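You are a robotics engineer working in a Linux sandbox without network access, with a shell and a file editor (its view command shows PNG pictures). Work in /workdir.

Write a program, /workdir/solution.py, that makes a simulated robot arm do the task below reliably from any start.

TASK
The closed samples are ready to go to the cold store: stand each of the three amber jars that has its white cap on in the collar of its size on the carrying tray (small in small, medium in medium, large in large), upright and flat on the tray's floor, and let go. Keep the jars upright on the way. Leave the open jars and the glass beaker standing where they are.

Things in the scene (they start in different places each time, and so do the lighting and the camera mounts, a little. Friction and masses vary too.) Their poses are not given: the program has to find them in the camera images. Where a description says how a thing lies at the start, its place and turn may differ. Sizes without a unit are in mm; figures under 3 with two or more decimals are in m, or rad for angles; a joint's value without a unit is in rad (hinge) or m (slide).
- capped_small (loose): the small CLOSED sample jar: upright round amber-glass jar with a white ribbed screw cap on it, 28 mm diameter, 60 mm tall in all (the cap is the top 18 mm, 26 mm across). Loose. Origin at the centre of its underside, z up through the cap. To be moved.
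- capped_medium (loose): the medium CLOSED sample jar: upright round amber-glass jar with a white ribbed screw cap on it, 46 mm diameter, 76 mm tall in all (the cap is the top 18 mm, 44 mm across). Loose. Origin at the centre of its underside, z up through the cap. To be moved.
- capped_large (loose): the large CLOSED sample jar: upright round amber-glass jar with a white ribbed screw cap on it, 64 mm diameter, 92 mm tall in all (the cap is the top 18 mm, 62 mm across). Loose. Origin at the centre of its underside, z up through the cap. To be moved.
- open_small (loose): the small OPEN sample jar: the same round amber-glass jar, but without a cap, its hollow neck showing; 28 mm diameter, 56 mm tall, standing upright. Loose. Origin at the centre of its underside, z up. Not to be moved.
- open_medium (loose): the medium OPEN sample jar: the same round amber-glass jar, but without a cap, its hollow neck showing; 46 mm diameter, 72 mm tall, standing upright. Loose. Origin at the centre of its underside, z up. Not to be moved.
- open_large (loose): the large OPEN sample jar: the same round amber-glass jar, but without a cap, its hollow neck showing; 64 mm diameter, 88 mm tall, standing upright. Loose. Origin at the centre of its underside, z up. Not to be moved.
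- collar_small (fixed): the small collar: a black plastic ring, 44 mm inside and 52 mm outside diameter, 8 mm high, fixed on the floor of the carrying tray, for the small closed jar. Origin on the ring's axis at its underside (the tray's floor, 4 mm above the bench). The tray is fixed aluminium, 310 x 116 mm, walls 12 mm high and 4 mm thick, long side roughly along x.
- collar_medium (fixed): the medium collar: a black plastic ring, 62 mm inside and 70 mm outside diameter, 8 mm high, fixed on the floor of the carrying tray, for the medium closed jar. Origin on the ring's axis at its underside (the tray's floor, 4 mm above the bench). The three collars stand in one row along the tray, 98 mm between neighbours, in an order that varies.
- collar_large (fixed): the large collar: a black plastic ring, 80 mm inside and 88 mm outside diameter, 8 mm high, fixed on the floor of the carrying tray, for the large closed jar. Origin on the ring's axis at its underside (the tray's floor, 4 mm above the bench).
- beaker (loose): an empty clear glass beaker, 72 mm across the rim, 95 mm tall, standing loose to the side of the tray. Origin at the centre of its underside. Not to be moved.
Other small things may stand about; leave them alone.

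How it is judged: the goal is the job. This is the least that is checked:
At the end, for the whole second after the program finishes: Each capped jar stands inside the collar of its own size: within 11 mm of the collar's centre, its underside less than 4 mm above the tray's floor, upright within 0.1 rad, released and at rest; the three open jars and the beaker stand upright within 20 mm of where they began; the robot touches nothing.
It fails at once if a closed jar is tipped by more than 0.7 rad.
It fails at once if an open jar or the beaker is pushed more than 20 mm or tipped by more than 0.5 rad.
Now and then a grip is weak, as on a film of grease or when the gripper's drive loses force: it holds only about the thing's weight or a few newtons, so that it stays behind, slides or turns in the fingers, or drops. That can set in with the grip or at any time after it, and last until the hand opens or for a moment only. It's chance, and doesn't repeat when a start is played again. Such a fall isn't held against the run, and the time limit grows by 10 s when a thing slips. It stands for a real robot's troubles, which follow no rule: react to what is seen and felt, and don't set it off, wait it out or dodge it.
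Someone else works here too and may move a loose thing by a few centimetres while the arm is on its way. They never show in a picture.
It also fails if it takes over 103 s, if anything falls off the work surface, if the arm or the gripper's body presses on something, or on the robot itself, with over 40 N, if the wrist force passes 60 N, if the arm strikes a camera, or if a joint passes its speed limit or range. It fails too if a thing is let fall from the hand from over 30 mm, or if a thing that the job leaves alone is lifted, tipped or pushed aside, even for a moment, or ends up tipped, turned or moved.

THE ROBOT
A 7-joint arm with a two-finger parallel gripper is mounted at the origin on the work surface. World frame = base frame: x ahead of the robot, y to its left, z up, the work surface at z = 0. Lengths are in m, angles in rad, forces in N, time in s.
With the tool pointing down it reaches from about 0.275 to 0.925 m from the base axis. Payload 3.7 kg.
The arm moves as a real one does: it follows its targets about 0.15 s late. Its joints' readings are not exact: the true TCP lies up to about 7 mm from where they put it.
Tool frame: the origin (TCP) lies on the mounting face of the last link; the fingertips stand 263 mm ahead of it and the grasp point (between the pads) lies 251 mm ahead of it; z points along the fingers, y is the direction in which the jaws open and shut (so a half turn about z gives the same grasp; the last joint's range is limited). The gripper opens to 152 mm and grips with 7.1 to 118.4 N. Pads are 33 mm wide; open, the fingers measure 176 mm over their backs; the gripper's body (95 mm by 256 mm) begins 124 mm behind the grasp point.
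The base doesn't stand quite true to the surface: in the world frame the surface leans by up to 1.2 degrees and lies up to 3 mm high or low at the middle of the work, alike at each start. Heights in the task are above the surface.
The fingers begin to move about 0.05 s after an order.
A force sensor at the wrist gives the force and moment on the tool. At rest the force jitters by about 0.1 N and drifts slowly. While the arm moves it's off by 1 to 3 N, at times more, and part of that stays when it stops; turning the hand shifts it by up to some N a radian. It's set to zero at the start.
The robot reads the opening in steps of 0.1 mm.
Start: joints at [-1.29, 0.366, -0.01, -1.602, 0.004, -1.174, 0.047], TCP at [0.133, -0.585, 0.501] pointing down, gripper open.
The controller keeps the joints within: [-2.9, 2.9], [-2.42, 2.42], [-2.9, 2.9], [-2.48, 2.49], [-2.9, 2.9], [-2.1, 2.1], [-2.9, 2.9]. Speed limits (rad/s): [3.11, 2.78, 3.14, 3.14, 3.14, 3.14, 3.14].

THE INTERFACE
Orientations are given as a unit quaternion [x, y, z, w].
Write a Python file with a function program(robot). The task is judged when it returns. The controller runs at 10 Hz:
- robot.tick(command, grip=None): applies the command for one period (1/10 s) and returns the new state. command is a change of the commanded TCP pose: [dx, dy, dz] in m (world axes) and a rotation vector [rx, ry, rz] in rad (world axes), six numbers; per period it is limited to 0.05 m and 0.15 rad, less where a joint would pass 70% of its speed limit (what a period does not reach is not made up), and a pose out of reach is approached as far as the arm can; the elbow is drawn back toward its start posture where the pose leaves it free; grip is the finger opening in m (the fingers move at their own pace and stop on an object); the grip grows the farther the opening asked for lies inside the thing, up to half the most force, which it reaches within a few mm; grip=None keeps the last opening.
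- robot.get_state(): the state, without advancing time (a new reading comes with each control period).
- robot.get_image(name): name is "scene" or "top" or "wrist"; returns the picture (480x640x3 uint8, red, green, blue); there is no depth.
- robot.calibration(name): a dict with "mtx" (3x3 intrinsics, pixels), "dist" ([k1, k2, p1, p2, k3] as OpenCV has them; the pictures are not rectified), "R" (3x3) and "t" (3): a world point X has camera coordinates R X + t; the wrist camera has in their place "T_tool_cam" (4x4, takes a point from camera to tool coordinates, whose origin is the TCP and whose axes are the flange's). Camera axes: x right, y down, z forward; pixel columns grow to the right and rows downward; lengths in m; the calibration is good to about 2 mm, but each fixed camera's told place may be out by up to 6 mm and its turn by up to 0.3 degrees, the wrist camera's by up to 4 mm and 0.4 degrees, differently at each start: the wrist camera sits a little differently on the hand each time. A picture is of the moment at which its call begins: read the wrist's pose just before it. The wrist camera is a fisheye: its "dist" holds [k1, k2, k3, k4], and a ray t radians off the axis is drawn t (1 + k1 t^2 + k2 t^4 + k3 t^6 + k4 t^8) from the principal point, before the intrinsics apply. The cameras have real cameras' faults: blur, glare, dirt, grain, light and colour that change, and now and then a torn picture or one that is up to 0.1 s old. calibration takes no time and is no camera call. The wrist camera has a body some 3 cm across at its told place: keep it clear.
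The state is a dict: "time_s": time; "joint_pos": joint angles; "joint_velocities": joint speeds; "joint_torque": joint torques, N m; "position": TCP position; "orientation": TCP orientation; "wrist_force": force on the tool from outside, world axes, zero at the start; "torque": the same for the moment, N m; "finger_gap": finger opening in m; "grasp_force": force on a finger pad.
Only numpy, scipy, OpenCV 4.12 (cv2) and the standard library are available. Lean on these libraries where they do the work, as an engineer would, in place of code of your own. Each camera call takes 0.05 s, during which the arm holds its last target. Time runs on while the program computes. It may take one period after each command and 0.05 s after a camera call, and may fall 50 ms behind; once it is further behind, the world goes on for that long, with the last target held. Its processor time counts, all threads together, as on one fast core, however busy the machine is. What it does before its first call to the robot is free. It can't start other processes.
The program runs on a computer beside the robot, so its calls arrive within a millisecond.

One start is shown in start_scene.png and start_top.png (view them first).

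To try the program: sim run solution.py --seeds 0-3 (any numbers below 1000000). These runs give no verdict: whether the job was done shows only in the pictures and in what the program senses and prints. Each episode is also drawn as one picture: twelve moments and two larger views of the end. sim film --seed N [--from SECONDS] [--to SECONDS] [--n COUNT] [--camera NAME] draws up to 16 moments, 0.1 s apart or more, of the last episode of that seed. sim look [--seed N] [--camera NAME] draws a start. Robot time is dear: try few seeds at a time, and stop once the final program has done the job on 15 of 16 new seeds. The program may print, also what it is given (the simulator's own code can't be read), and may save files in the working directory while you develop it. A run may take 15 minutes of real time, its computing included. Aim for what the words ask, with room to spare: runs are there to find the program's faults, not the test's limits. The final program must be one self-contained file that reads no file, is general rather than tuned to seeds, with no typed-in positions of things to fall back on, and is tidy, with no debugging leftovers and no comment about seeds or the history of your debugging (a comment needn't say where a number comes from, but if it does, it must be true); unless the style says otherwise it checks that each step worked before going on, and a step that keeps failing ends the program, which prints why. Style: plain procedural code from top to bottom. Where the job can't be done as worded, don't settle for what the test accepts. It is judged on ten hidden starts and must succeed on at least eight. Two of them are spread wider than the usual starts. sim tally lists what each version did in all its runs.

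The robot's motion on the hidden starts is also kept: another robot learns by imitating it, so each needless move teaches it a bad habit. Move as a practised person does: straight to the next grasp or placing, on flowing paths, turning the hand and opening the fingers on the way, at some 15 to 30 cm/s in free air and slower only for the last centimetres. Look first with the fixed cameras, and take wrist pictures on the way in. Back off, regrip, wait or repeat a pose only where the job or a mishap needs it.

View /workdir/start_scene.png

View /workdir/start_top.png

```bash
cd /workdir; ls -la; sim --help; sim run --help; sim look --help; sim film --help; python3 -c "import numpy,scipy,cv2;print(numpy.__version__,scipy.__version__,cv2.__version__)"; nproc
```

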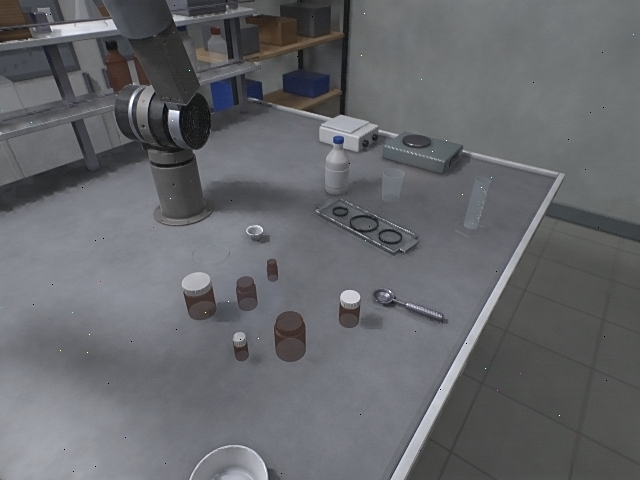

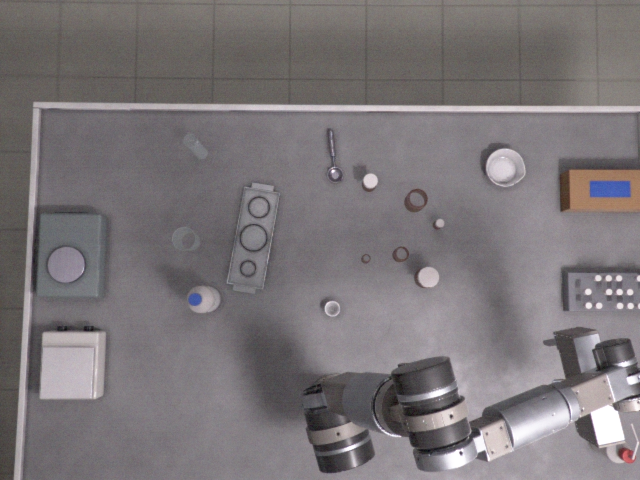

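```text
total 848
drwxr-xr-x  3 agent agent   4096 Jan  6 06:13 .
drwxr-xr-x 23 root  root    4096 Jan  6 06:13 ..
drwxr-xr-x  2 agent agent   4096 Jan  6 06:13 pics
-rw-r--r--  1 agent agent 389501 Jan  1  1970 start_scene.png
-rw-r--r--  1 agent agent 460922 Jan  1  1970 start_top.png
usage: sim [-h] {run,look,film,tally} ...

positional arguments:
  {run,look,film,tally}

options:
  -h, --help            show this help message and exit
usage: sim run [-h] [--seeds SEEDS] [--film] program

positional arguments:
  program

options:
  -h, --help     show this help message and exit
  --seeds SEEDS
  --film
usage: sim look [-h] [--seed SEED] [--camera CAMERA]

options:
  -h, --help       show this help message and exit
  --seed SEED
  --camera CAMERA
usage: sim film [-h] [--seed SEED] [--from START] [--to STOP] [--n N]
                [--camera CAMERA]

options:
  -h, --help       show this help message and exit
  --seed SEED
  --from START
  --to STOP
  --n N
  --camera CAMERA
2.3.5 1.16.1 4.12.0
4
```

```bash
cd /workdir; mkdir -p d; cat > probe.py <<'E'
import numpy as np, cv2, pickle, time, os
def program(robot):
    s=robot.get_state(); print(s)
    out={'s':s}
    for n in ('scene','top','wrist'):
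        c=robot.calibration(n); print(n,c)
        out[n]=(c,[robot.get_image(n) for _ in range(3)])
    k=len(os.listdir('d'))
    pickle.dump(out,open('d/p%d.pkl'%k,'wb'))
E
sim run probe.py --seeds 0; ls d pics; for s in 1 2 3 4 5 6; do sim look --seed $s --camera top; done; sim look --seed 0 --camera wrist; sim tally
```

```text
seed 0: ran (1.75 s)
  peaks (forces smoothed over 0.04 s; joint_speed as a share of its limit): {'wrist_N': 0.04, 'joint_speed': 0.0}
  printed:
    {'time_s': 0.0, 'joint_pos': array([-1.29024668,  0.36684822, -0.00995615, -1.60256231,  0.00402309,
           -1.17377339,  0.0468568 ]), 'joint_velocities': array([-6.63225490e-04, -2.41225279e-04, -5.56925603e-04, -2.77271027e-04,
            4.53030773e-04,  8.65505454e-04, -5.78206997e-05]), 'joint_torque': array([ 5.55305415e-01, -6.73593206e+01, -2.18521055e+00,  2.86328832e+01,
           -1.08199040e+00, -2.42781481e-02,  3.21029950e-02]), 'position': array([ 0.13261505, -0.58505013,  0.50066896]), 'orientation': array([ 7.81344145e-01, -6.24099916e-01, -5.96313803e-04, -5.16591944e-04]), 'wrist_force': array([0., 0., 0.]), 'torque': array([-0.00372973, -0.00241253, -0.0056101 ]), 'grasp_force': 0.0, 'finger_gap': 0.15246}
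    scene {'mtx': array([[409.8,   0. , 316.8],
           [  0. , 409.8, 245.8],
           [  0. ,   0. ,   1. ]]), 'dist': array([0.05, 0.  , 0.  , 0.  , 0.  ]), 'R': array([[ 0.8163364 ,  0.5774665 , -0.01128339],
           [ 0.35212886, -0.51308269, -0.7827844 ],
           [-0.45782108,  0.6350422 , -0.6221907 ]]), 't': array([-0.42629176, -0.12868782,  1.30167142])}
    top {'mtx': array([[605.4,   0. , 328. ],
           [  0. , 605.4, 245. ],
           [  0. ,   0. ,   1. ]]), 'dist': array([0.0334, 0.    , 0.    , 0.    , 0.    ]), 'R': array([[-0.00729825, -0.99988432,  0.01334454],
           [-0.99512349,  0.00594948, -0.09845732],
           [ 0.09836654, -0.01399804, -0.9950518 ]]), 't': array([0.02693867, 0.50913025, 1.84617182])}
    wrist {'mtx': array([[213.93,   0.  , 331.86],
           [  0.  , 214.3 , 243.31],
           [  0.  ,   0.  ,   1.  ]]), 'dist': array([-0.01815, -0.00661,  0.00139, -0.0001 ]), 'T_tool_cam': array([[ 6.88628654e-04, -9.77410963e-01, -2.11346480e-01,
             7.59830349e-02],
           [ 9.99999150e-01,  9.07055572e-04, -9.36556845e-04,
            -1.86835735e-02],
           [ 1.10710393e-03, -2.11345655e-01,  9.77410757e-01,
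             2.02789224e-02],
           [ 0.00000000e+00,  0.00000000e+00,  0.00000000e+00,
             1.00000000e+00]])}
1 run
d:
p0.pkl

pics:
picture: /workdir/pics/look_1.png
picture: /workdir/pics/look_2.png
picture: /workdir/pics/look_3.png
picture: /workdir/pics/look_4.png
picture: /workdir/pics/look_5.png
picture: /workdir/pics/look_6.png
picture: /workdir/pics/look_7.png
version 1, probe.py: 1 runs, on seeds 0; peak wrist force 0 N, highest fall 0 mm, largest shift of a thing to be left alone 0 mm
The program as it stands hasn't run.
```

```bash
cd /workdir; python3 -c "
import cv2,numpy as np
im=[cv2.imread('pics/look_%d.png'%i) for i in range(1,7)]
print(im[0].shape)
cv2.imwrite('m.png',np.vstack([np.hstack(im[i:i+2]) for i in (0,2,4)]))"; ls pics
```

View /workdir/m.png

View /workdir/pics/look_7.png

```text
(480, 640, 3)
look_1.png
look_2.png
look_3.png
look_4.png
look_5.png
look_6.png
look_7.png
```

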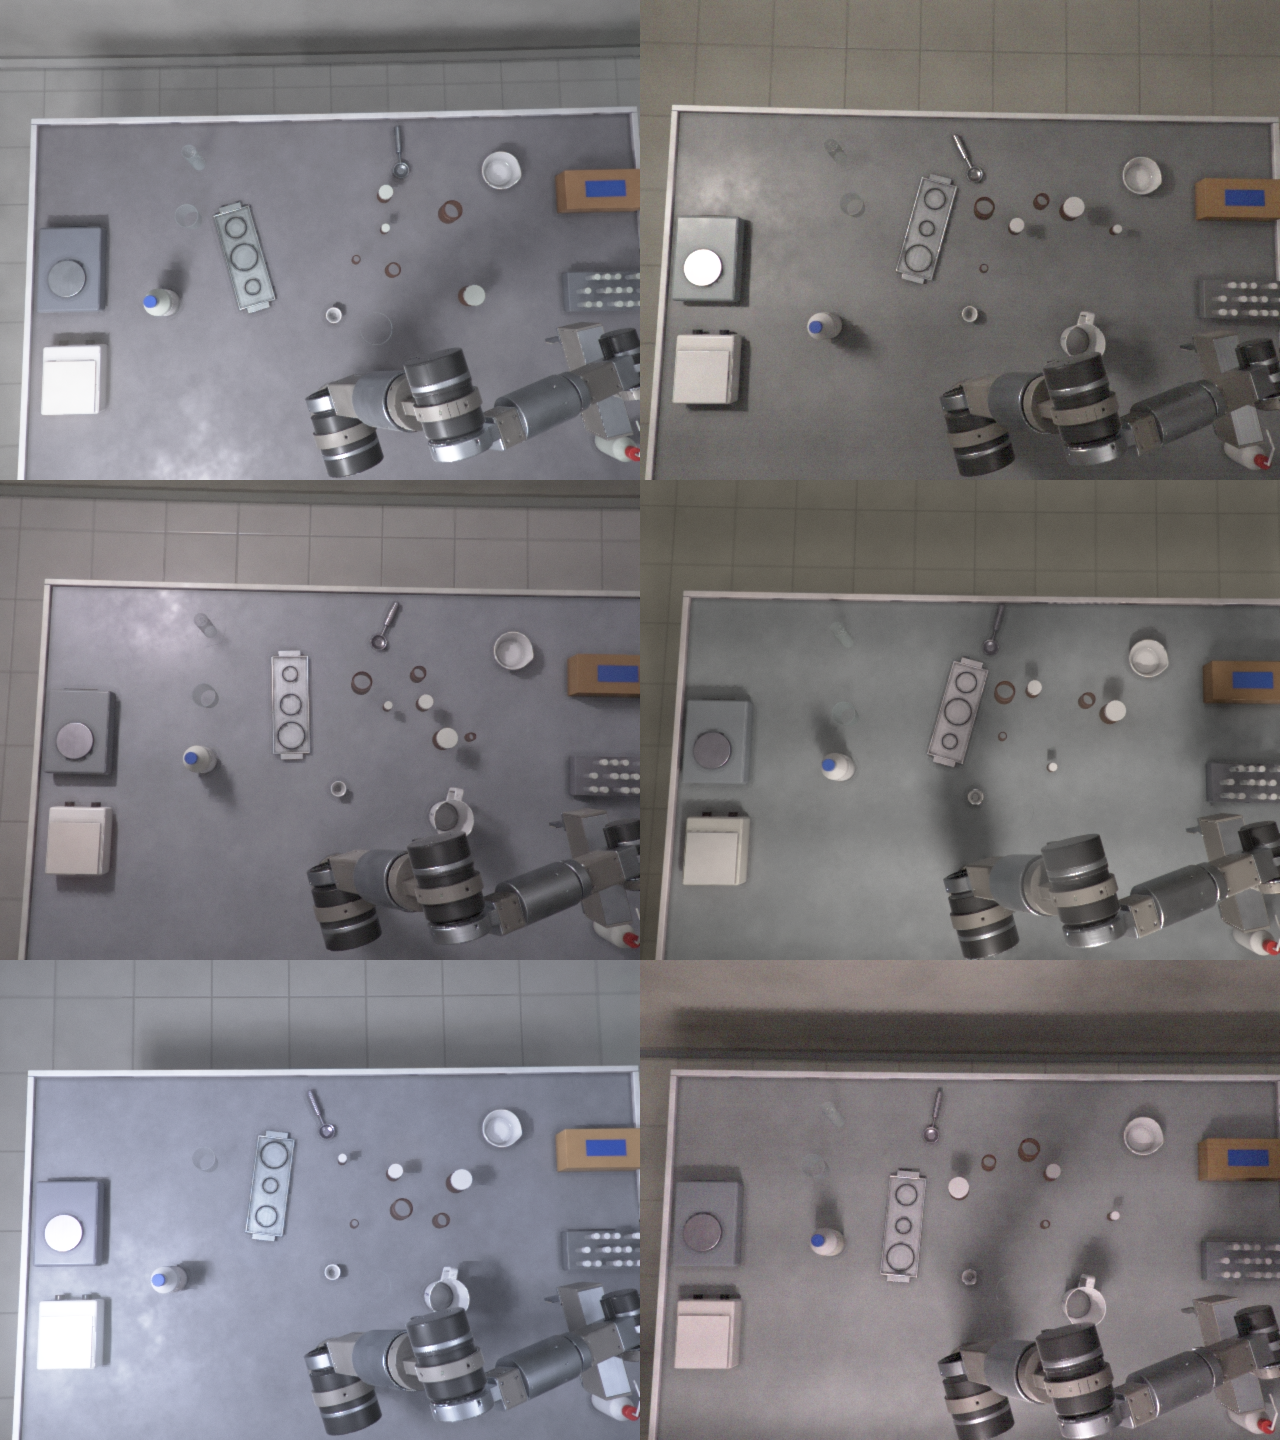

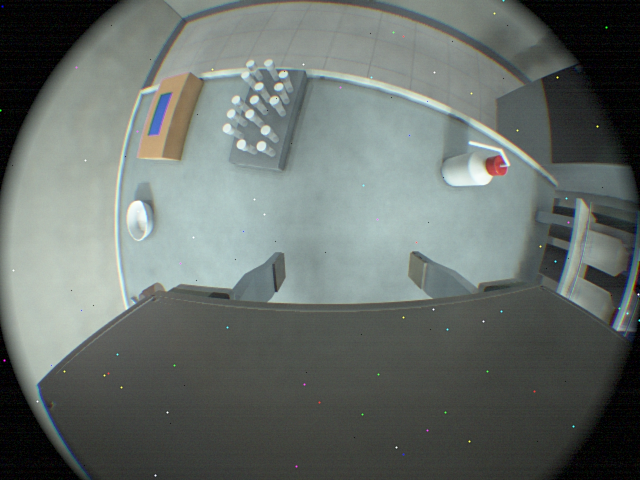

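```bash
cd /workdir; cat > probe.py <<'E'
import numpy as np, pickle, os
def program(robot):
    out={'s':robot.get_state()}
    for n in ('scene','top','wrist'):
        out[n]=(robot.calibration(n),[robot.get_image(n) for _ in range(2)])
    k=len(os.listdir('d'))
    pickle.dump(out,open('d/p%d.pkl'%k,'wb'))
E
for s in 1 2 3 4 5 6 7 8 9 10 11; do sim run probe.py --seeds $s | head -1; done; ls d pics
python3 -c "
import cv2,numpy as np,pickle
D=[pickle.load(open('d/p%d.pkl'%i,'rb')) for i in range(12)]
im=[d['scene'][1][0][120:440,100:560,::-1] for d in D]
cv2.imwrite('m.png',np.vstack([np.hstack(im[i:i+3]) for i in (0,3,6,9)]))
im=[cv2.resize(d['top'][1][0][100:380,130:560,::-1],None,fx=1.1,fy=1.1) for d in D]
cv2.imwrite('m2.png',np.vstack([np.hstack(im[i:i+3]) for i in (0,3,6,9)]))
for d in D:
  print([np.round(-d[n][0]['R'].T@d[n][0]['t'],3) for n in ('scene','top')], np.round(d['wrist'][0]['T_tool_cam'][:3,3],4), d['top'][0]['mtx'][0,0], d['s']['position'])
"
```

View /workdir/m.png

View /workdir/m2.png

```text
seed 1: ran (1.6 s)
seed 2: ran (1.6 s)
seed 3: ran (1.6 s)
seed 4: ran (1.6 s)
seed 5: ran (1.6 s)
seed 6: ran (1.6 s)
seed 7: ran (1.6 s)
seed 8: ran (1.6 s)
seed 9: ran (1.6 s)
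seed 10: ran (1.6 s)
seed 11: ran (1.6 s)
d:
p0.pkl
p1.pkl
p10.pkl
p11.pkl
p2.pkl
p3.pkl
p4.pkl
p5.pkl
p6.pkl
p7.pkl
p8.pkl
p9.pkl

pics:
look_1.png
look_2.png
look_3.png
look_4.png
look_5.png
look_6.png
look_7.png
[array([ 0.989, -0.646,  0.704]), array([0.325, 0.05 , 1.887])] [ 0.076  -0.0187  0.0203] 605.4 [ 0.13261505 -0.58505013  0.50066896]
[array([ 0.992, -0.668,  0.666]), array([0.308, 0.061, 1.908])] [ 0.076  -0.0187  0.0203] 605.4 [ 0.13261466 -0.58505486  0.50063617]
[array([ 1.008, -0.641,  0.69 ]), array([0.319, 0.078, 1.913])] [ 0.076  -0.0187  0.0203] 605.4 [ 0.13265413 -0.5850644   0.50064942]
[array([ 1.008, -0.656,  0.691]), array([0.332, 0.061, 1.914])] [ 0.076  -0.0187  0.0203] 605.4 [ 0.13262377 -0.58505568  0.5006492 ]
[array([ 1.005, -0.631,  0.691]), array([0.309, 0.048, 1.911])] [ 0.076  -0.0187  0.0203] 605.4 [ 0.13263145 -0.58506788  0.50065761]
[array([ 0.995, -0.659,  0.69 ]), array([0.318, 0.072, 1.899])] [ 0.076  -0.0187  0.0203] 605.4 [ 0.13262095 -0.58502702  0.50064675]
[array([ 0.991, -0.652,  0.697]), array([0.345, 0.046, 1.901])] [ 0.076  -0.0187  0.0203] 605.4 [ 0.13258581 -0.585062    0.5006695 ]
[array([ 0.983, -0.664,  0.666]), array([0.305, 0.051, 1.892])] [ 0.076  -0.0187  0.0203] 605.4 [ 0.13259198 -0.58503823  0.50061798]
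[array([ 1.022, -0.648,  0.665]), array([0.34 , 0.069, 1.903])] [ 0.076  -0.0187  0.0203] 605.4 [ 0.13259352 -0.58507115  0.50067223]
[array([ 0.997, -0.64 ,  0.677]), array([0.318, 0.06 , 1.912])] [ 0.076  -0.0187  0.0203] 605.4 [ 0.13267142 -0.5850709   0.5007059 ]
[array([ 0.992, -0.642,  0.688]), array([0.345, 0.051, 1.918])] [ 0.076  -0.0187  0.0203] 605.4 [ 0.13262313 -0.58507083  0.50063467]
[array([ 0.984, -0.63 ,  0.689]), array([0.315, 0.053, 1.918])] [ 0.076  -0.0187  0.0203] 605.4 [ 0.13261373 -0.58503177  0.50061931]
```

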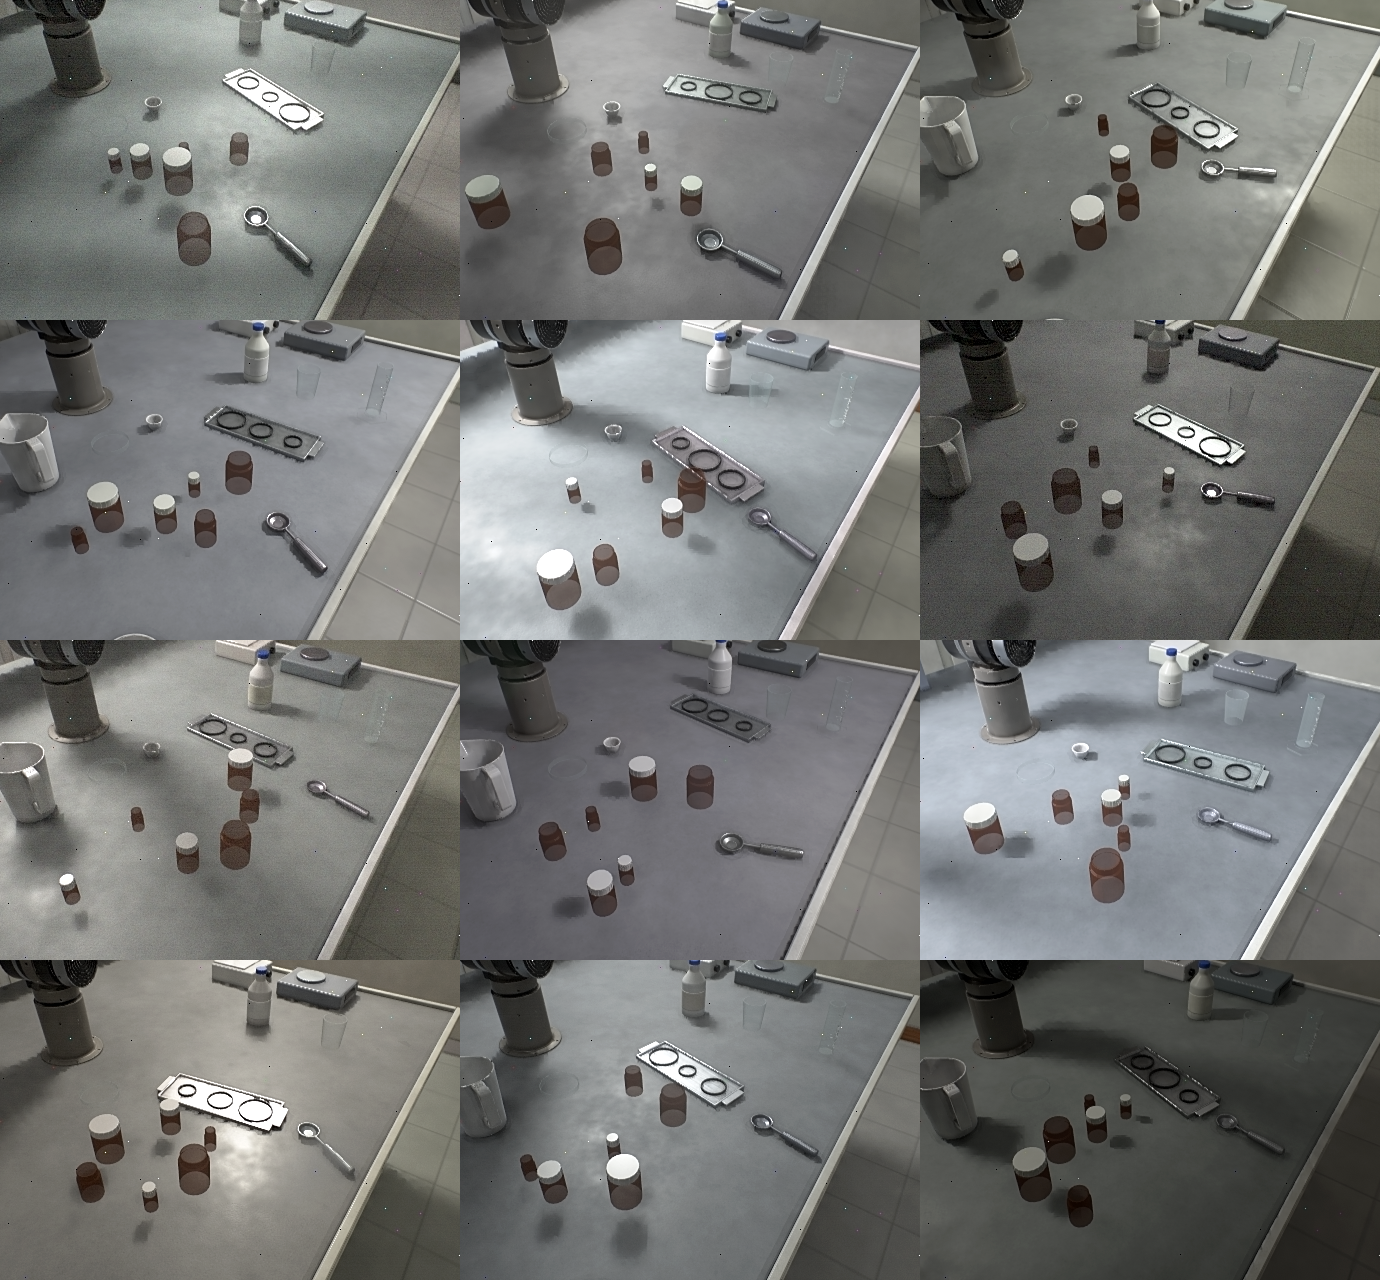

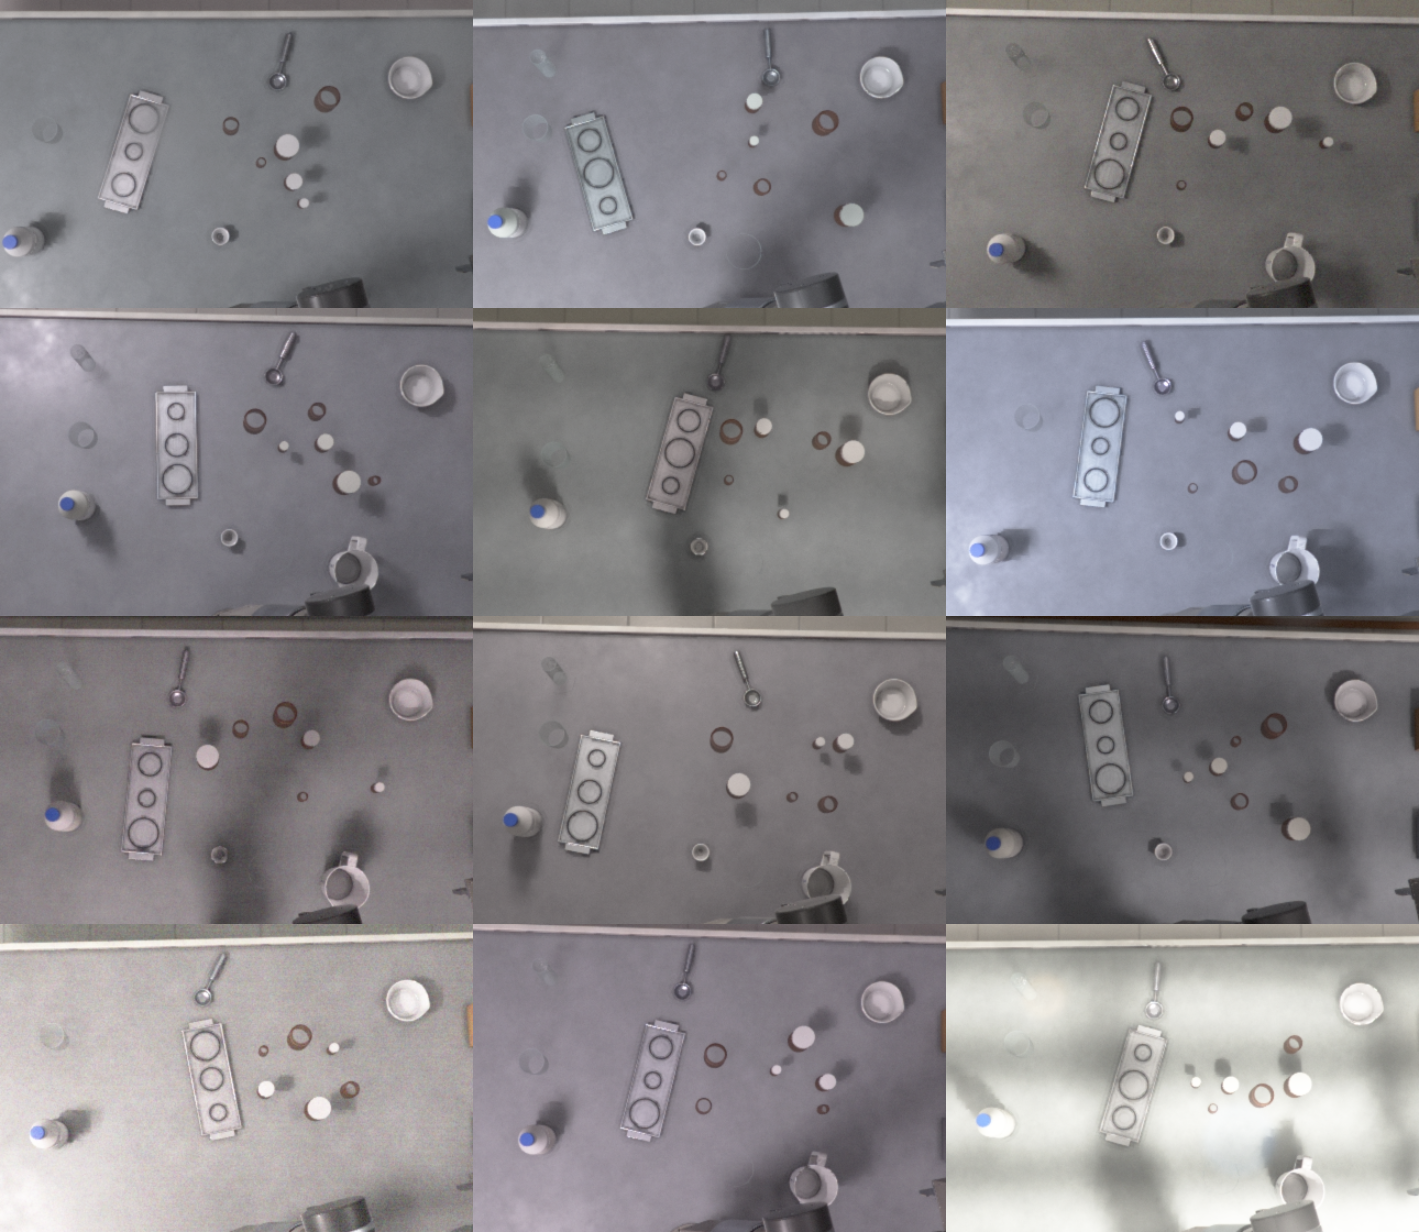

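```bash
cd /workdir; cat > t1.py <<'E'
import cv2,numpy as np,pickle
D=[pickle.load(open('d/p%d.pkl'%i,'rb')) for i in range(12)]
def amber(img):
    f=cv2.GaussianBlur(cv2.medianBlur(img,3).astype(np.float32),(0,0),0.8)+12
    a=np.log(f[...,0])-0.5*np.log(f[...,1]*f[...,2])
    small=cv2.resize(np.clip(a*200+100,0,255).astype(np.uint8),None,fx=.25,fy=.25,interpolation=cv2.INTER_AREA)
    bg=(cv2.resize(cv2.medianBlur(small,31),img.shape[1::-1]).astype(np.float32)-100)/200
    return a-bg
im=[np.clip(amber(d['scene'][1][0])*400+60,0,255).astype(np.uint8)[120:440,100:560] for d in D]
cv2.imwrite('m.png',np.vstack([np.hstack(im[i:i+3]) for i in (0,3,6,9)]))
im=[cv2.resize(np.clip(amber(d['top'][1][0])*600+60,0,255).astype(np.uint8)[130:330,290:520],None,fx=2,fy=2) for d in D]
cv2.imwrite('m2.png',np.vstack([np.hstack(im[i:i+3]) for i in (0,3,6,9)]))
E
python3 t1.py
```

View /workdir/m.png

View /workdir/m2.png

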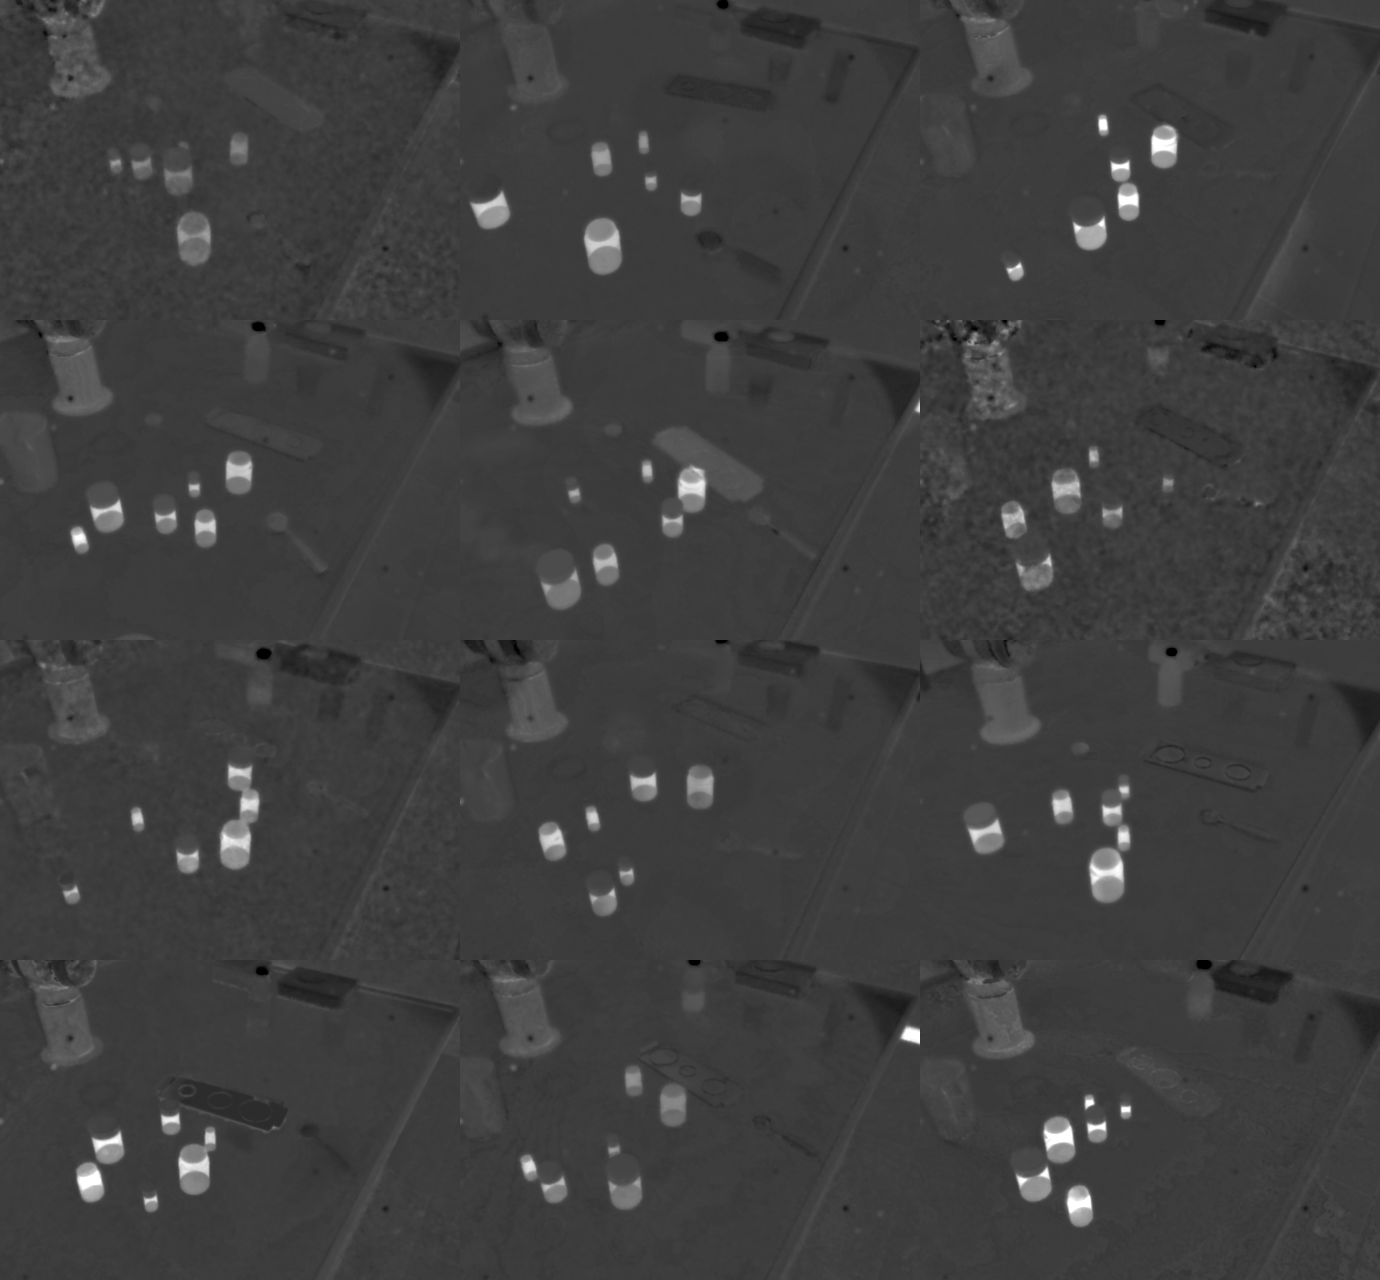

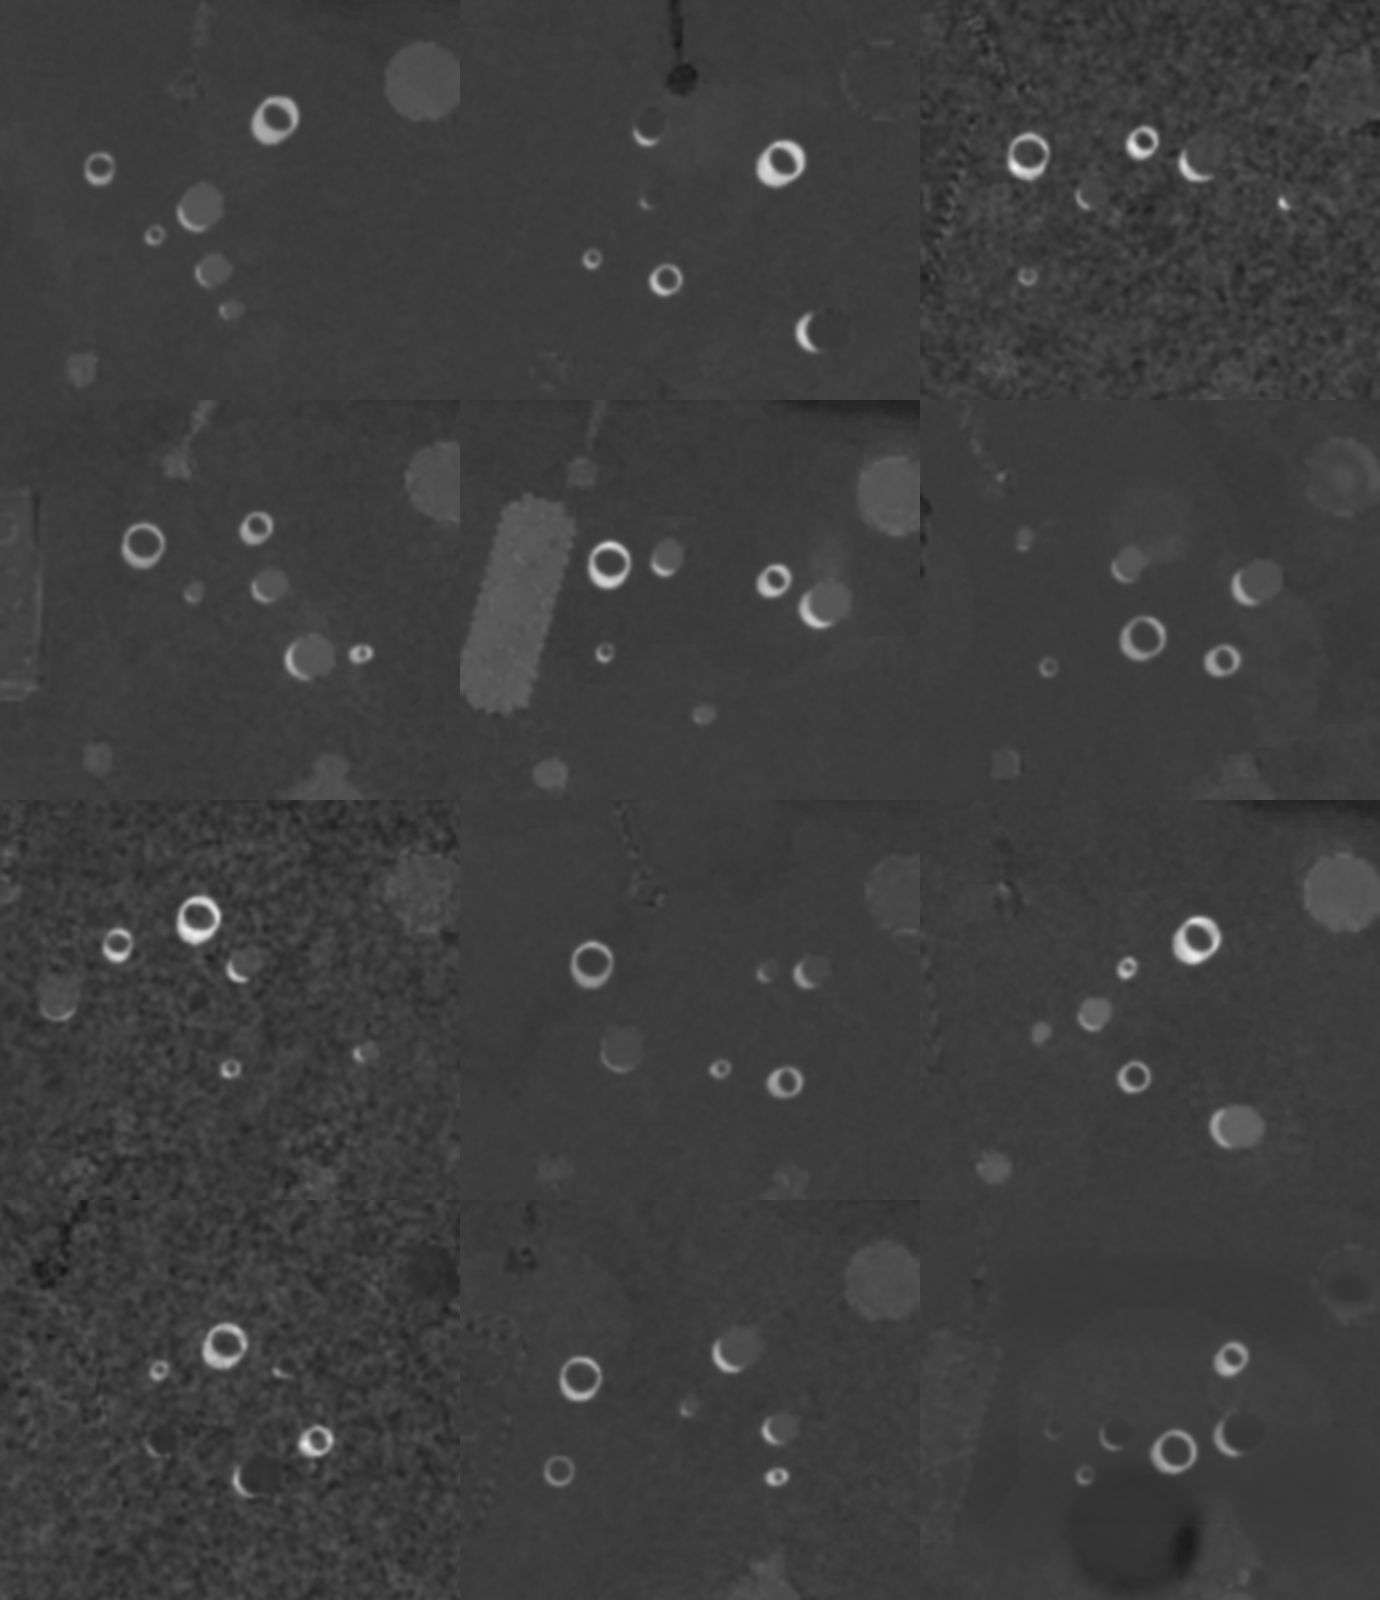

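```bash
cd /workdir; cat > vis.py <<'E'
import itertools
from functools import lru_cache
import cv2
import numpy as np
from scipy.spatial.transform import Rotation
cv2.setNumThreads(1)

SIZES = ("small", "medium", "large")
RADIUS = {"small": 0.014, "medium": 0.023, "large": 0.032}
HEIGHT = {"small": 0.060, "medium": 0.076, "large": 0.092}
CAP_INSET = 0.001
COLLAR_MID = {"small": 0.024, "medium": 0.033, "large": 0.042}
COLLAR_TOP, PITCH = 0.012, 0.098

def make_view(image, cal, R, t, fisheye=False):
    rgb = image.astype(np.float32) + 12
    clean = cv2.medianBlur(image, 3).astype(np.float32) + 12
    log = cv2.log(clean)
    return dict(light=cv2.log(cv2.cvtColor(rgb, cv2.COLOR_RGB2GRAY)), amber=log[..., 0] - 0.5 * (log[..., 1] + log[..., 2]),
                K=cal["mtx"], dist=cal["dist"], R=R, t=t, fisheye=fisheye)

def plan(view, cue, corner, shape, z, res):
    R, t = view["R"], view["t"]
    H = np.column_stack([R[:, 1] * res, R[:, 0] * res, R @ [corner[0], corner[1], z] + t])
    lib = cv2.fisheye if view["fisheye"] else cv2
    u, v = lib.initUndistortRectifyMap(view["K"], view["dist"], np.eye(3), np.linalg.inv(H), shape[::-1], cv2.CV_32FC1)
    return cv2.remap(view[cue], u, v, cv2.INTER_LINEAR, borderMode=cv2.BORDER_REPLICATE)

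def edges(patch, floor, blur=1.0):
    patch = cv2.GaussianBlur(patch, (0, 0), blur)
    gx = cv2.Sobel(patch, cv2.CV_32F, 1, 0, scale=1/8)
    gy = cv2.Sobel(patch, cv2.CV_32F, 0, 1, scale=1/8)
    norm = cv2.sqrt(gx * gx + gy * gy + floor ** 2)
    return gx / norm, gy / norm

def ring(radius, width=0.7):
    n = int(radius + 3*width+1)
    y, x = np.mgrid[-n:n + 1, -n:n + 1].astype(np.float32)
    r = np.hypot(x, y) + 1e-6
    w = np.exp(-0.5 * ((r - radius) / width) ** 2)
    w /= w.sum()
    return w, -w * x / r, -w * y / r

def disc_score(e, radius):
    _, kx, ky = ring(radius)
    return cv2.filter2D(e[0], -1, kx) + cv2.filter2D(e[1], -1, ky)

def peaks(score, n, apart):
    score = score.copy(); out=[]
    for _ in range(n):
        _, best, _, at = cv2.minMaxLoc(score)
        out.append((best, np.array(at[::-1], float)))
        cv2.circle(score, at, int(apart), -9, -1)
    return out
E
cat > t2.py <<'E'
from vis import *
import pickle,time
D=[pickle.load(open('d/p%d.pkl'%i,'rb')) for i in range(12)]
corner=np.array([0.2,-0.6]);res=0.0025;shape=(290,480)
np.set_printoptions(precision=3,suppress=True,linewidth=200)
def fmt(p): return ' '.join('%.2f(%.3f,%.3f)'%(s,*(corner+a*res)) for s,a in p)
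for i,d in enumerate(D):
    print('---',i); t0=time.time()
    V={n:make_view(np.mean(d[n][1],0).astype(np.uint8),d[n][0],d[n][0]['R'],d[n][0]['t']) for n in('top','scene')}
    for s in SIZES:
        r=(RADIUS[s]-.001)/res
        a=disc_score(edges(plan(V['top'],'light',corner,shape,HEIGHT[s],res),0.02),r)
        b=disc_score(edges(plan(V['scene'],'light',corner,shape,HEIGHT[s],res),0.02),r)
        print('cap',s[0],fmt(peaks(a,3,8)),'|',fmt(peaks(b,2,8)))
    for s in SIZES:
        z=HEIGHT[s]/2
        am=plan(V['top'],'amber',corner,shape,z,res); li=plan(V['top'],'light',corner,shape,z,res)
        a=disc_score(edges(am-0.3*li,0.015),RADIUS[s]/res)
        print('open',s[0],fmt(peaks(a,3,8)))
    e=edges(plan(V['top'],'light',corner,shape,0.01,res),0.02,0.6)
    for s in SIZES:
        r=COLLAR_MID[s]/res
        a=np.minimum(disc_score(e,r-1.4),-disc_score(e,r+1.4))
        print('col',s[0],fmt(peaks(a,3,8)))
    print(time.time()-t0)
E
python3 t2.py
```

```text
--- 0
cap s 0.97(0.385,-0.212) 0.93(0.603,-0.012) 0.86(0.732,-0.155) | 0.97(0.368,-0.205) 0.87(0.745,-0.180)
cap m 0.98(0.445,-0.182) 0.89(0.438,0.280) 0.87(0.675,-0.282) | 0.97(0.427,-0.175) 0.93(0.485,0.205)
cap l 0.98(0.542,-0.165) 0.85(0.617,0.225) 0.72(0.718,-0.492) | 0.96(0.528,-0.160) 0.95(0.665,0.133)
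open s 0.86(0.292,0.023) 0.78(0.502,-0.097) 0.68(0.653,-0.277)
open m 0.84(0.605,-0.012) 0.56(0.663,-0.267) 0.53(0.470,-0.245)
open l 0.65(0.680,-0.285) 0.60(0.732,-0.150) 0.60(0.532,0.258)
col s 0.76(0.538,0.263) 0.46(0.740,-0.155) 0.32(0.395,0.260)
col m 0.85(0.443,0.290) 0.47(0.297,0.018) 0.33(0.295,0.537)
col l 0.85(0.630,0.233) 0.53(0.738,-0.520) 0.33(0.552,-0.172)
0.9101488590240479
--- 1
cap s 0.98(0.552,-0.135) 0.93(0.422,-0.157) 0.89(0.742,-0.197) | 0.97(0.557,-0.147) 0.96(0.435,0.190)
cap m 0.98(0.663,-0.137) 0.91(0.560,0.323) 0.85(0.598,-0.337) | 0.97(0.667,-0.150) 0.97(0.620,0.213)
cap l 0.98(0.340,-0.392) 0.91(0.468,0.295) 0.75(0.708,-0.477) | 0.97(0.340,-0.402) 0.94(0.548,0.168)
open s 0.81(0.458,-0.045) 0.77(0.285,0.033) 0.71(0.595,-0.315)
open m 0.83(0.422,-0.157) 0.64(0.705,-0.175) 0.60(0.585,-0.325)
open l 0.77(0.603,-0.342) 0.66(0.380,0.275) 0.55(0.427,-0.152)
col s 0.81(0.380,0.280) 0.50(0.748,-0.202) 0.36(0.615,0.302)
col m 0.80(0.568,0.333) 0.59(0.288,0.028) 0.36(0.673,-0.147)
col l 0.85(0.475,0.305) 0.64(0.730,-0.507) 0.36(0.343,-0.410)
0.8679184913635254
--- 2
cap s 0.98(0.570,-0.438) 0.94(0.655,-0.200) 0.90(0.560,0.155) | 0.98(0.557,-0.430) 0.96(0.593,0.098)
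cap m 0.99(0.575,-0.122) 0.95(0.627,-0.020) 0.92(0.650,0.130) | 0.98(0.562,-0.117) 0.97(0.690,0.057)
cap l 0.99(0.633,-0.295) 0.92(0.465,0.175) 0.70(0.722,-0.492) | 0.98(0.620,-0.290) 0.98(0.530,0.083)
open s 0.87(0.302,0.020) 0.82(0.443,-0.025) 0.74(0.645,-0.190)
open m 0.88(0.657,-0.202) 0.53(0.562,-0.190) 0.52(0.285,-0.387)
open l 0.85(0.633,-0.022) 0.70(0.655,-0.200) 0.66(0.562,0.155)
col s 0.77(0.568,0.158) 0.49(0.745,0.000) 0.31(0.448,0.238)
col m 0.84(0.663,0.133) 0.60(0.300,0.018) 0.34(0.635,0.390)
col l 0.90(0.473,0.180) 0.48(0.745,-0.520) 0.30(0.675,0.138)
0.8166265487670898
--- 3
cap s 0.97(0.555,-0.137) 0.95(0.655,-0.230) 0.87(0.748,-0.110) | 0.96(0.552,-0.130) 0.95(0.680,0.108)
cap m 0.98(0.565,-0.250) 0.96(0.620,-0.052) 0.90(0.545,0.163) | 0.98(0.600,0.085) 0.97(0.562,-0.242)
cap l 0.98(0.455,-0.312) 0.91(0.450,0.158) 0.75(0.718,-0.500) | 0.96(0.450,-0.302) 0.96(0.525,0.062)
open s 0.88(0.295,0.013) 0.81(0.465,-0.397) 0.72(0.643,-0.220)
open m 0.79(0.657,-0.232) 0.57(0.525,-0.305) 0.56(0.465,-0.395)
open l 0.80(0.625,-0.055) 0.69(0.643,0.168) 0.67(0.750,-0.110)
col s 0.78(0.650,0.170) 0.45(0.762,-0.115) 0.30(0.228,-0.332)
col m 0.80(0.552,0.168) 0.48(0.292,0.010) 0.42(0.573,0.435)
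col l 0.89(0.455,0.163) 0.59(0.738,-0.527) 0.29(0.463,-0.327)
0.7914440631866455
--- 4
cap s 0.97(0.383,-0.220) 0.94(0.590,-0.325) 0.86(0.455,0.100) | 0.96(0.375,-0.212) 0.93(0.497,0.047)
cap m 0.98(0.625,-0.160) 0.94(0.610,-0.070) 0.90(0.637,0.050) | 0.97(0.623,-0.155) 0.97(0.685,-0.015)
cap l 0.98(0.552,-0.402) 0.92(0.542,0.075) 0.83(0.363,0.415) | 0.97(0.608,-0.007) 0.95(0.550,-0.397)
open s 0.81(0.478,-0.065) 0.76(0.422,-0.217) 0.75(0.580,-0.315)
open m 0.81(0.593,-0.327) 0.52(0.675,-0.155) 0.50(0.755,-0.025)
open l 0.80(0.613,-0.070) 0.70(0.590,-0.325) 0.64(0.458,0.098)
col s 0.78(0.460,0.100) 0.33(0.770,-0.022) 0.31(0.390,-0.227)
col m 0.83(0.647,0.050) 0.35(0.617,-0.073) 0.33(0.637,-0.165)
col l 0.83(0.555,0.075) 0.63(0.728,-0.522) 0.31(0.562,-0.420)
0.8271927833557129
--- 5
cap s 0.98(0.640,-0.017) 0.93(0.445,-0.317) 0.85(0.557,0.203) | 0.97(0.640,-0.017) 0.93(0.598,0.138)
cap m 0.98(0.598,-0.177) 0.95(0.480,-0.195) 0.88(0.463,0.215) | 0.98(0.595,-0.177) 0.97(0.520,0.130)
cap l 0.99(0.565,-0.375) 0.91(0.647,0.188) 0.71(0.710,-0.492) | 0.98(0.562,-0.375) 0.98(0.703,0.085)
open s 0.80(0.290,0.023) 0.78(0.440,-0.052) 0.68(0.438,-0.305)
open m 0.80(0.445,-0.322) 0.58(0.617,-0.245) 0.49(0.615,-0.225)
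open l 0.72(0.483,-0.197) 0.63(0.445,-0.317) 0.63(0.732,0.025)
col s 0.80(0.565,0.208) 0.46(0.740,0.023) 0.38(0.653,-0.025)
col m 0.84(0.468,0.220) 0.47(0.290,0.018) 0.39(0.485,-0.202)
col l 0.88(0.663,0.195) 0.51(0.732,-0.522) 0.32(0.575,-0.395)
0.8172369003295898
--- 6
cap s 0.98(0.485,-0.432) 0.94(0.645,-0.042) 0.89(0.445,0.215) | 0.97(0.490,0.160) 0.96(0.480,-0.420)
cap m 0.97(0.617,-0.240) 0.90(0.685,-0.165) 0.90(0.538,0.205) | 0.97(0.615,-0.230) 0.94(0.590,0.133)
cap l 0.98(0.562,0.050) 0.90(0.350,0.218) 0.78(0.718,-0.497) | 0.97(0.562,0.055) 0.96(0.427,0.125)
open s 0.83(0.458,-0.222) 0.75(0.290,0.013) 0.70(0.673,-0.147)
open m 0.85(0.647,-0.045) 0.56(0.667,-0.162) 0.55(0.633,0.033)
open l 0.80(0.690,-0.170) 0.69(0.445,0.215) 0.60(0.732,0.138)
col s 0.81(0.448,0.220) 0.36(0.742,0.138) 0.30(0.495,-0.443)
col m 0.84(0.545,0.213) 0.40(0.630,-0.250) 0.34(0.210,-0.330)
col l 0.87(0.350,0.228) 0.57(0.738,-0.527) 0.31(0.575,0.047)
0.802656888961792
--- 7
cap s 0.97(0.610,-0.310) 0.94(0.438,-0.335) 0.90(0.725,-0.120) | 0.96(0.603,-0.302) 0.91(0.588,0.240)
cap m 0.98(0.610,-0.377) 0.96(0.608,-0.035) 0.88(0.450,0.323) | 0.97(0.603,-0.367) 0.96(0.510,0.233)
cap l 0.98(0.480,-0.085) 0.93(0.355,0.335) 0.73(0.722,-0.497) | 0.95(0.475,-0.075) 0.95(0.438,0.223)
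open s 0.84(0.455,-0.240) 0.83(0.297,0.015) 0.70(0.432,-0.320)
open m 0.83(0.438,-0.337) 0.60(0.552,-0.405) 0.53(0.660,-0.525)
open l 0.76(0.610,-0.035) 0.67(0.545,0.312) 0.62(0.435,-0.335)
col s 0.78(0.550,0.318) 0.45(0.732,-0.127) 0.29(0.230,-0.327)
col m 0.83(0.455,0.333) 0.45(0.292,0.013) 0.36(0.620,-0.390)
col l 0.90(0.358,0.348) 0.51(0.740,-0.525) 0.33(0.492,-0.092)
0.8329594135284424
--- 8
cap s 0.97(0.502,-0.052) 0.93(0.438,-0.197) 0.88(0.705,0.005) | 0.96(0.510,-0.052) 0.96(0.635,0.113)
cap m 0.98(0.535,-0.135) 0.88(0.675,0.198) 0.88(0.653,-0.287) | 0.97(0.732,0.105) 0.96(0.542,-0.135)
cap l 0.99(0.365,-0.352) 0.91(0.490,0.165) 0.84(0.305,0.425) | 0.96(0.368,-0.347) 0.96(0.573,0.057)
open s 0.86(0.610,-0.185) 0.80(0.290,0.013) 0.75(0.633,-0.282)
open m 0.79(0.440,-0.197) 0.61(0.637,-0.275) 0.54(0.608,-0.187)
open l 0.78(0.655,-0.292) 0.63(0.588,0.182) 0.59(0.408,-0.312)
col s 0.79(0.593,0.185) 0.47(0.720,0.005) 0.31(0.432,0.172)
col m 0.83(0.688,0.203) 0.43(0.292,0.015) 0.33(0.545,-0.142)
col l 0.89(0.495,0.170) 0.43(0.735,-0.527) 0.25(0.368,-0.370)
0.8046777248382568
--- 9
cap s 0.97(0.608,-0.300) 0.91(0.490,-0.340) 0.87(0.432,0.033) | 0.95(0.593,-0.295) 0.93(0.468,-0.015)
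cap m 0.97(0.495,-0.102) 0.93(0.640,-0.202) 0.88(0.525,0.047) | 0.90(0.568,-0.017) 0.73(0.627,-0.197)
cap l 0.97(0.438,-0.245) 0.92(0.617,0.062) 0.58(0.720,-0.492) | 0.98(0.420,-0.240) 0.93(0.665,-0.022)
open s 0.85(0.610,-0.102) 0.81(0.480,-0.327) 0.68(0.635,-0.182)
open m 0.87(0.490,-0.345) 0.57(0.512,-0.162) 0.56(0.613,-0.095)
open l 0.79(0.643,-0.205) 0.69(0.435,0.033) 0.64(0.485,-0.342)
col s 0.75(0.438,0.033) 0.50(0.778,0.062) 0.37(0.620,-0.307)
col m 0.84(0.532,0.047) 0.35(0.505,-0.110) 0.33(0.647,-0.210)
col l 0.87(0.630,0.062) 0.46(0.742,-0.520) 0.30(0.440,-0.260)
0.9925057888031006
--- 10
cap s 0.98(0.530,-0.217) 0.90(0.422,-0.015) 0.90(0.490,0.130) | 0.95(0.535,0.075) 0.94(0.530,-0.210)
cap m 0.98(0.497,-0.357) 0.96(0.565,-0.042) 0.89(0.580,0.110) | 0.98(0.633,0.038) 0.96(0.495,-0.352)
cap l 0.98(0.617,-0.285) 0.88(0.395,0.148) 0.75(0.712,-0.492) | 0.97(0.473,0.057) 0.96(0.620,-0.280)
open s 0.85(0.422,-0.355) 0.63(0.485,-0.340) 0.61(0.595,-0.270)
open m 0.84(0.422,-0.015) 0.56(0.425,-0.352) 0.50(0.528,-0.400)
open l 0.83(0.568,-0.045) 0.63(0.490,0.130) 0.59(0.750,0.050)
col s 0.76(0.495,0.133) 0.31(0.538,-0.227) 0.31(0.760,0.050)
col m 0.82(0.590,0.113) 0.38(0.500,-0.372) 0.35(0.330,0.435)
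col l 0.89(0.398,0.153) 0.55(0.732,-0.520) 0.37(0.630,-0.297)
0.9052376747131348
--- 11
cap s 0.92(0.610,-0.322) 0.85(0.505,-0.045) 0.82(0.588,0.103) | 0.97(0.508,-0.047) 0.96(0.630,0.045)
cap m 0.94(0.465,-0.227) 0.84(0.495,-0.142) 0.83(0.405,0.155) | 0.96(0.470,0.075) 0.93(0.497,-0.142)
cap l 0.88(0.492,0.128) 0.85(0.495,-0.330) 0.68(0.385,0.488) | 0.98(0.495,-0.330) 0.97(0.565,0.033)
open s 0.76(0.598,-0.315) 0.73(0.432,-0.092) 0.65(0.545,-0.027)
open m 0.78(0.613,-0.325) 0.66(0.548,-0.122) 0.46(0.593,-0.307)
open l 0.85(0.468,-0.232) 0.67(0.610,-0.322) 0.58(0.590,0.105)
col s 0.82(0.595,0.105) 0.45(0.728,0.073) 0.29(0.492,-0.327)
col m 0.81(0.408,0.160) 0.27(0.203,-0.322) 0.22(0.468,-0.235)
col l 0.82(0.500,0.133) 0.56(0.728,-0.522) 0.25(0.395,0.153)
1.1406235694885254
```

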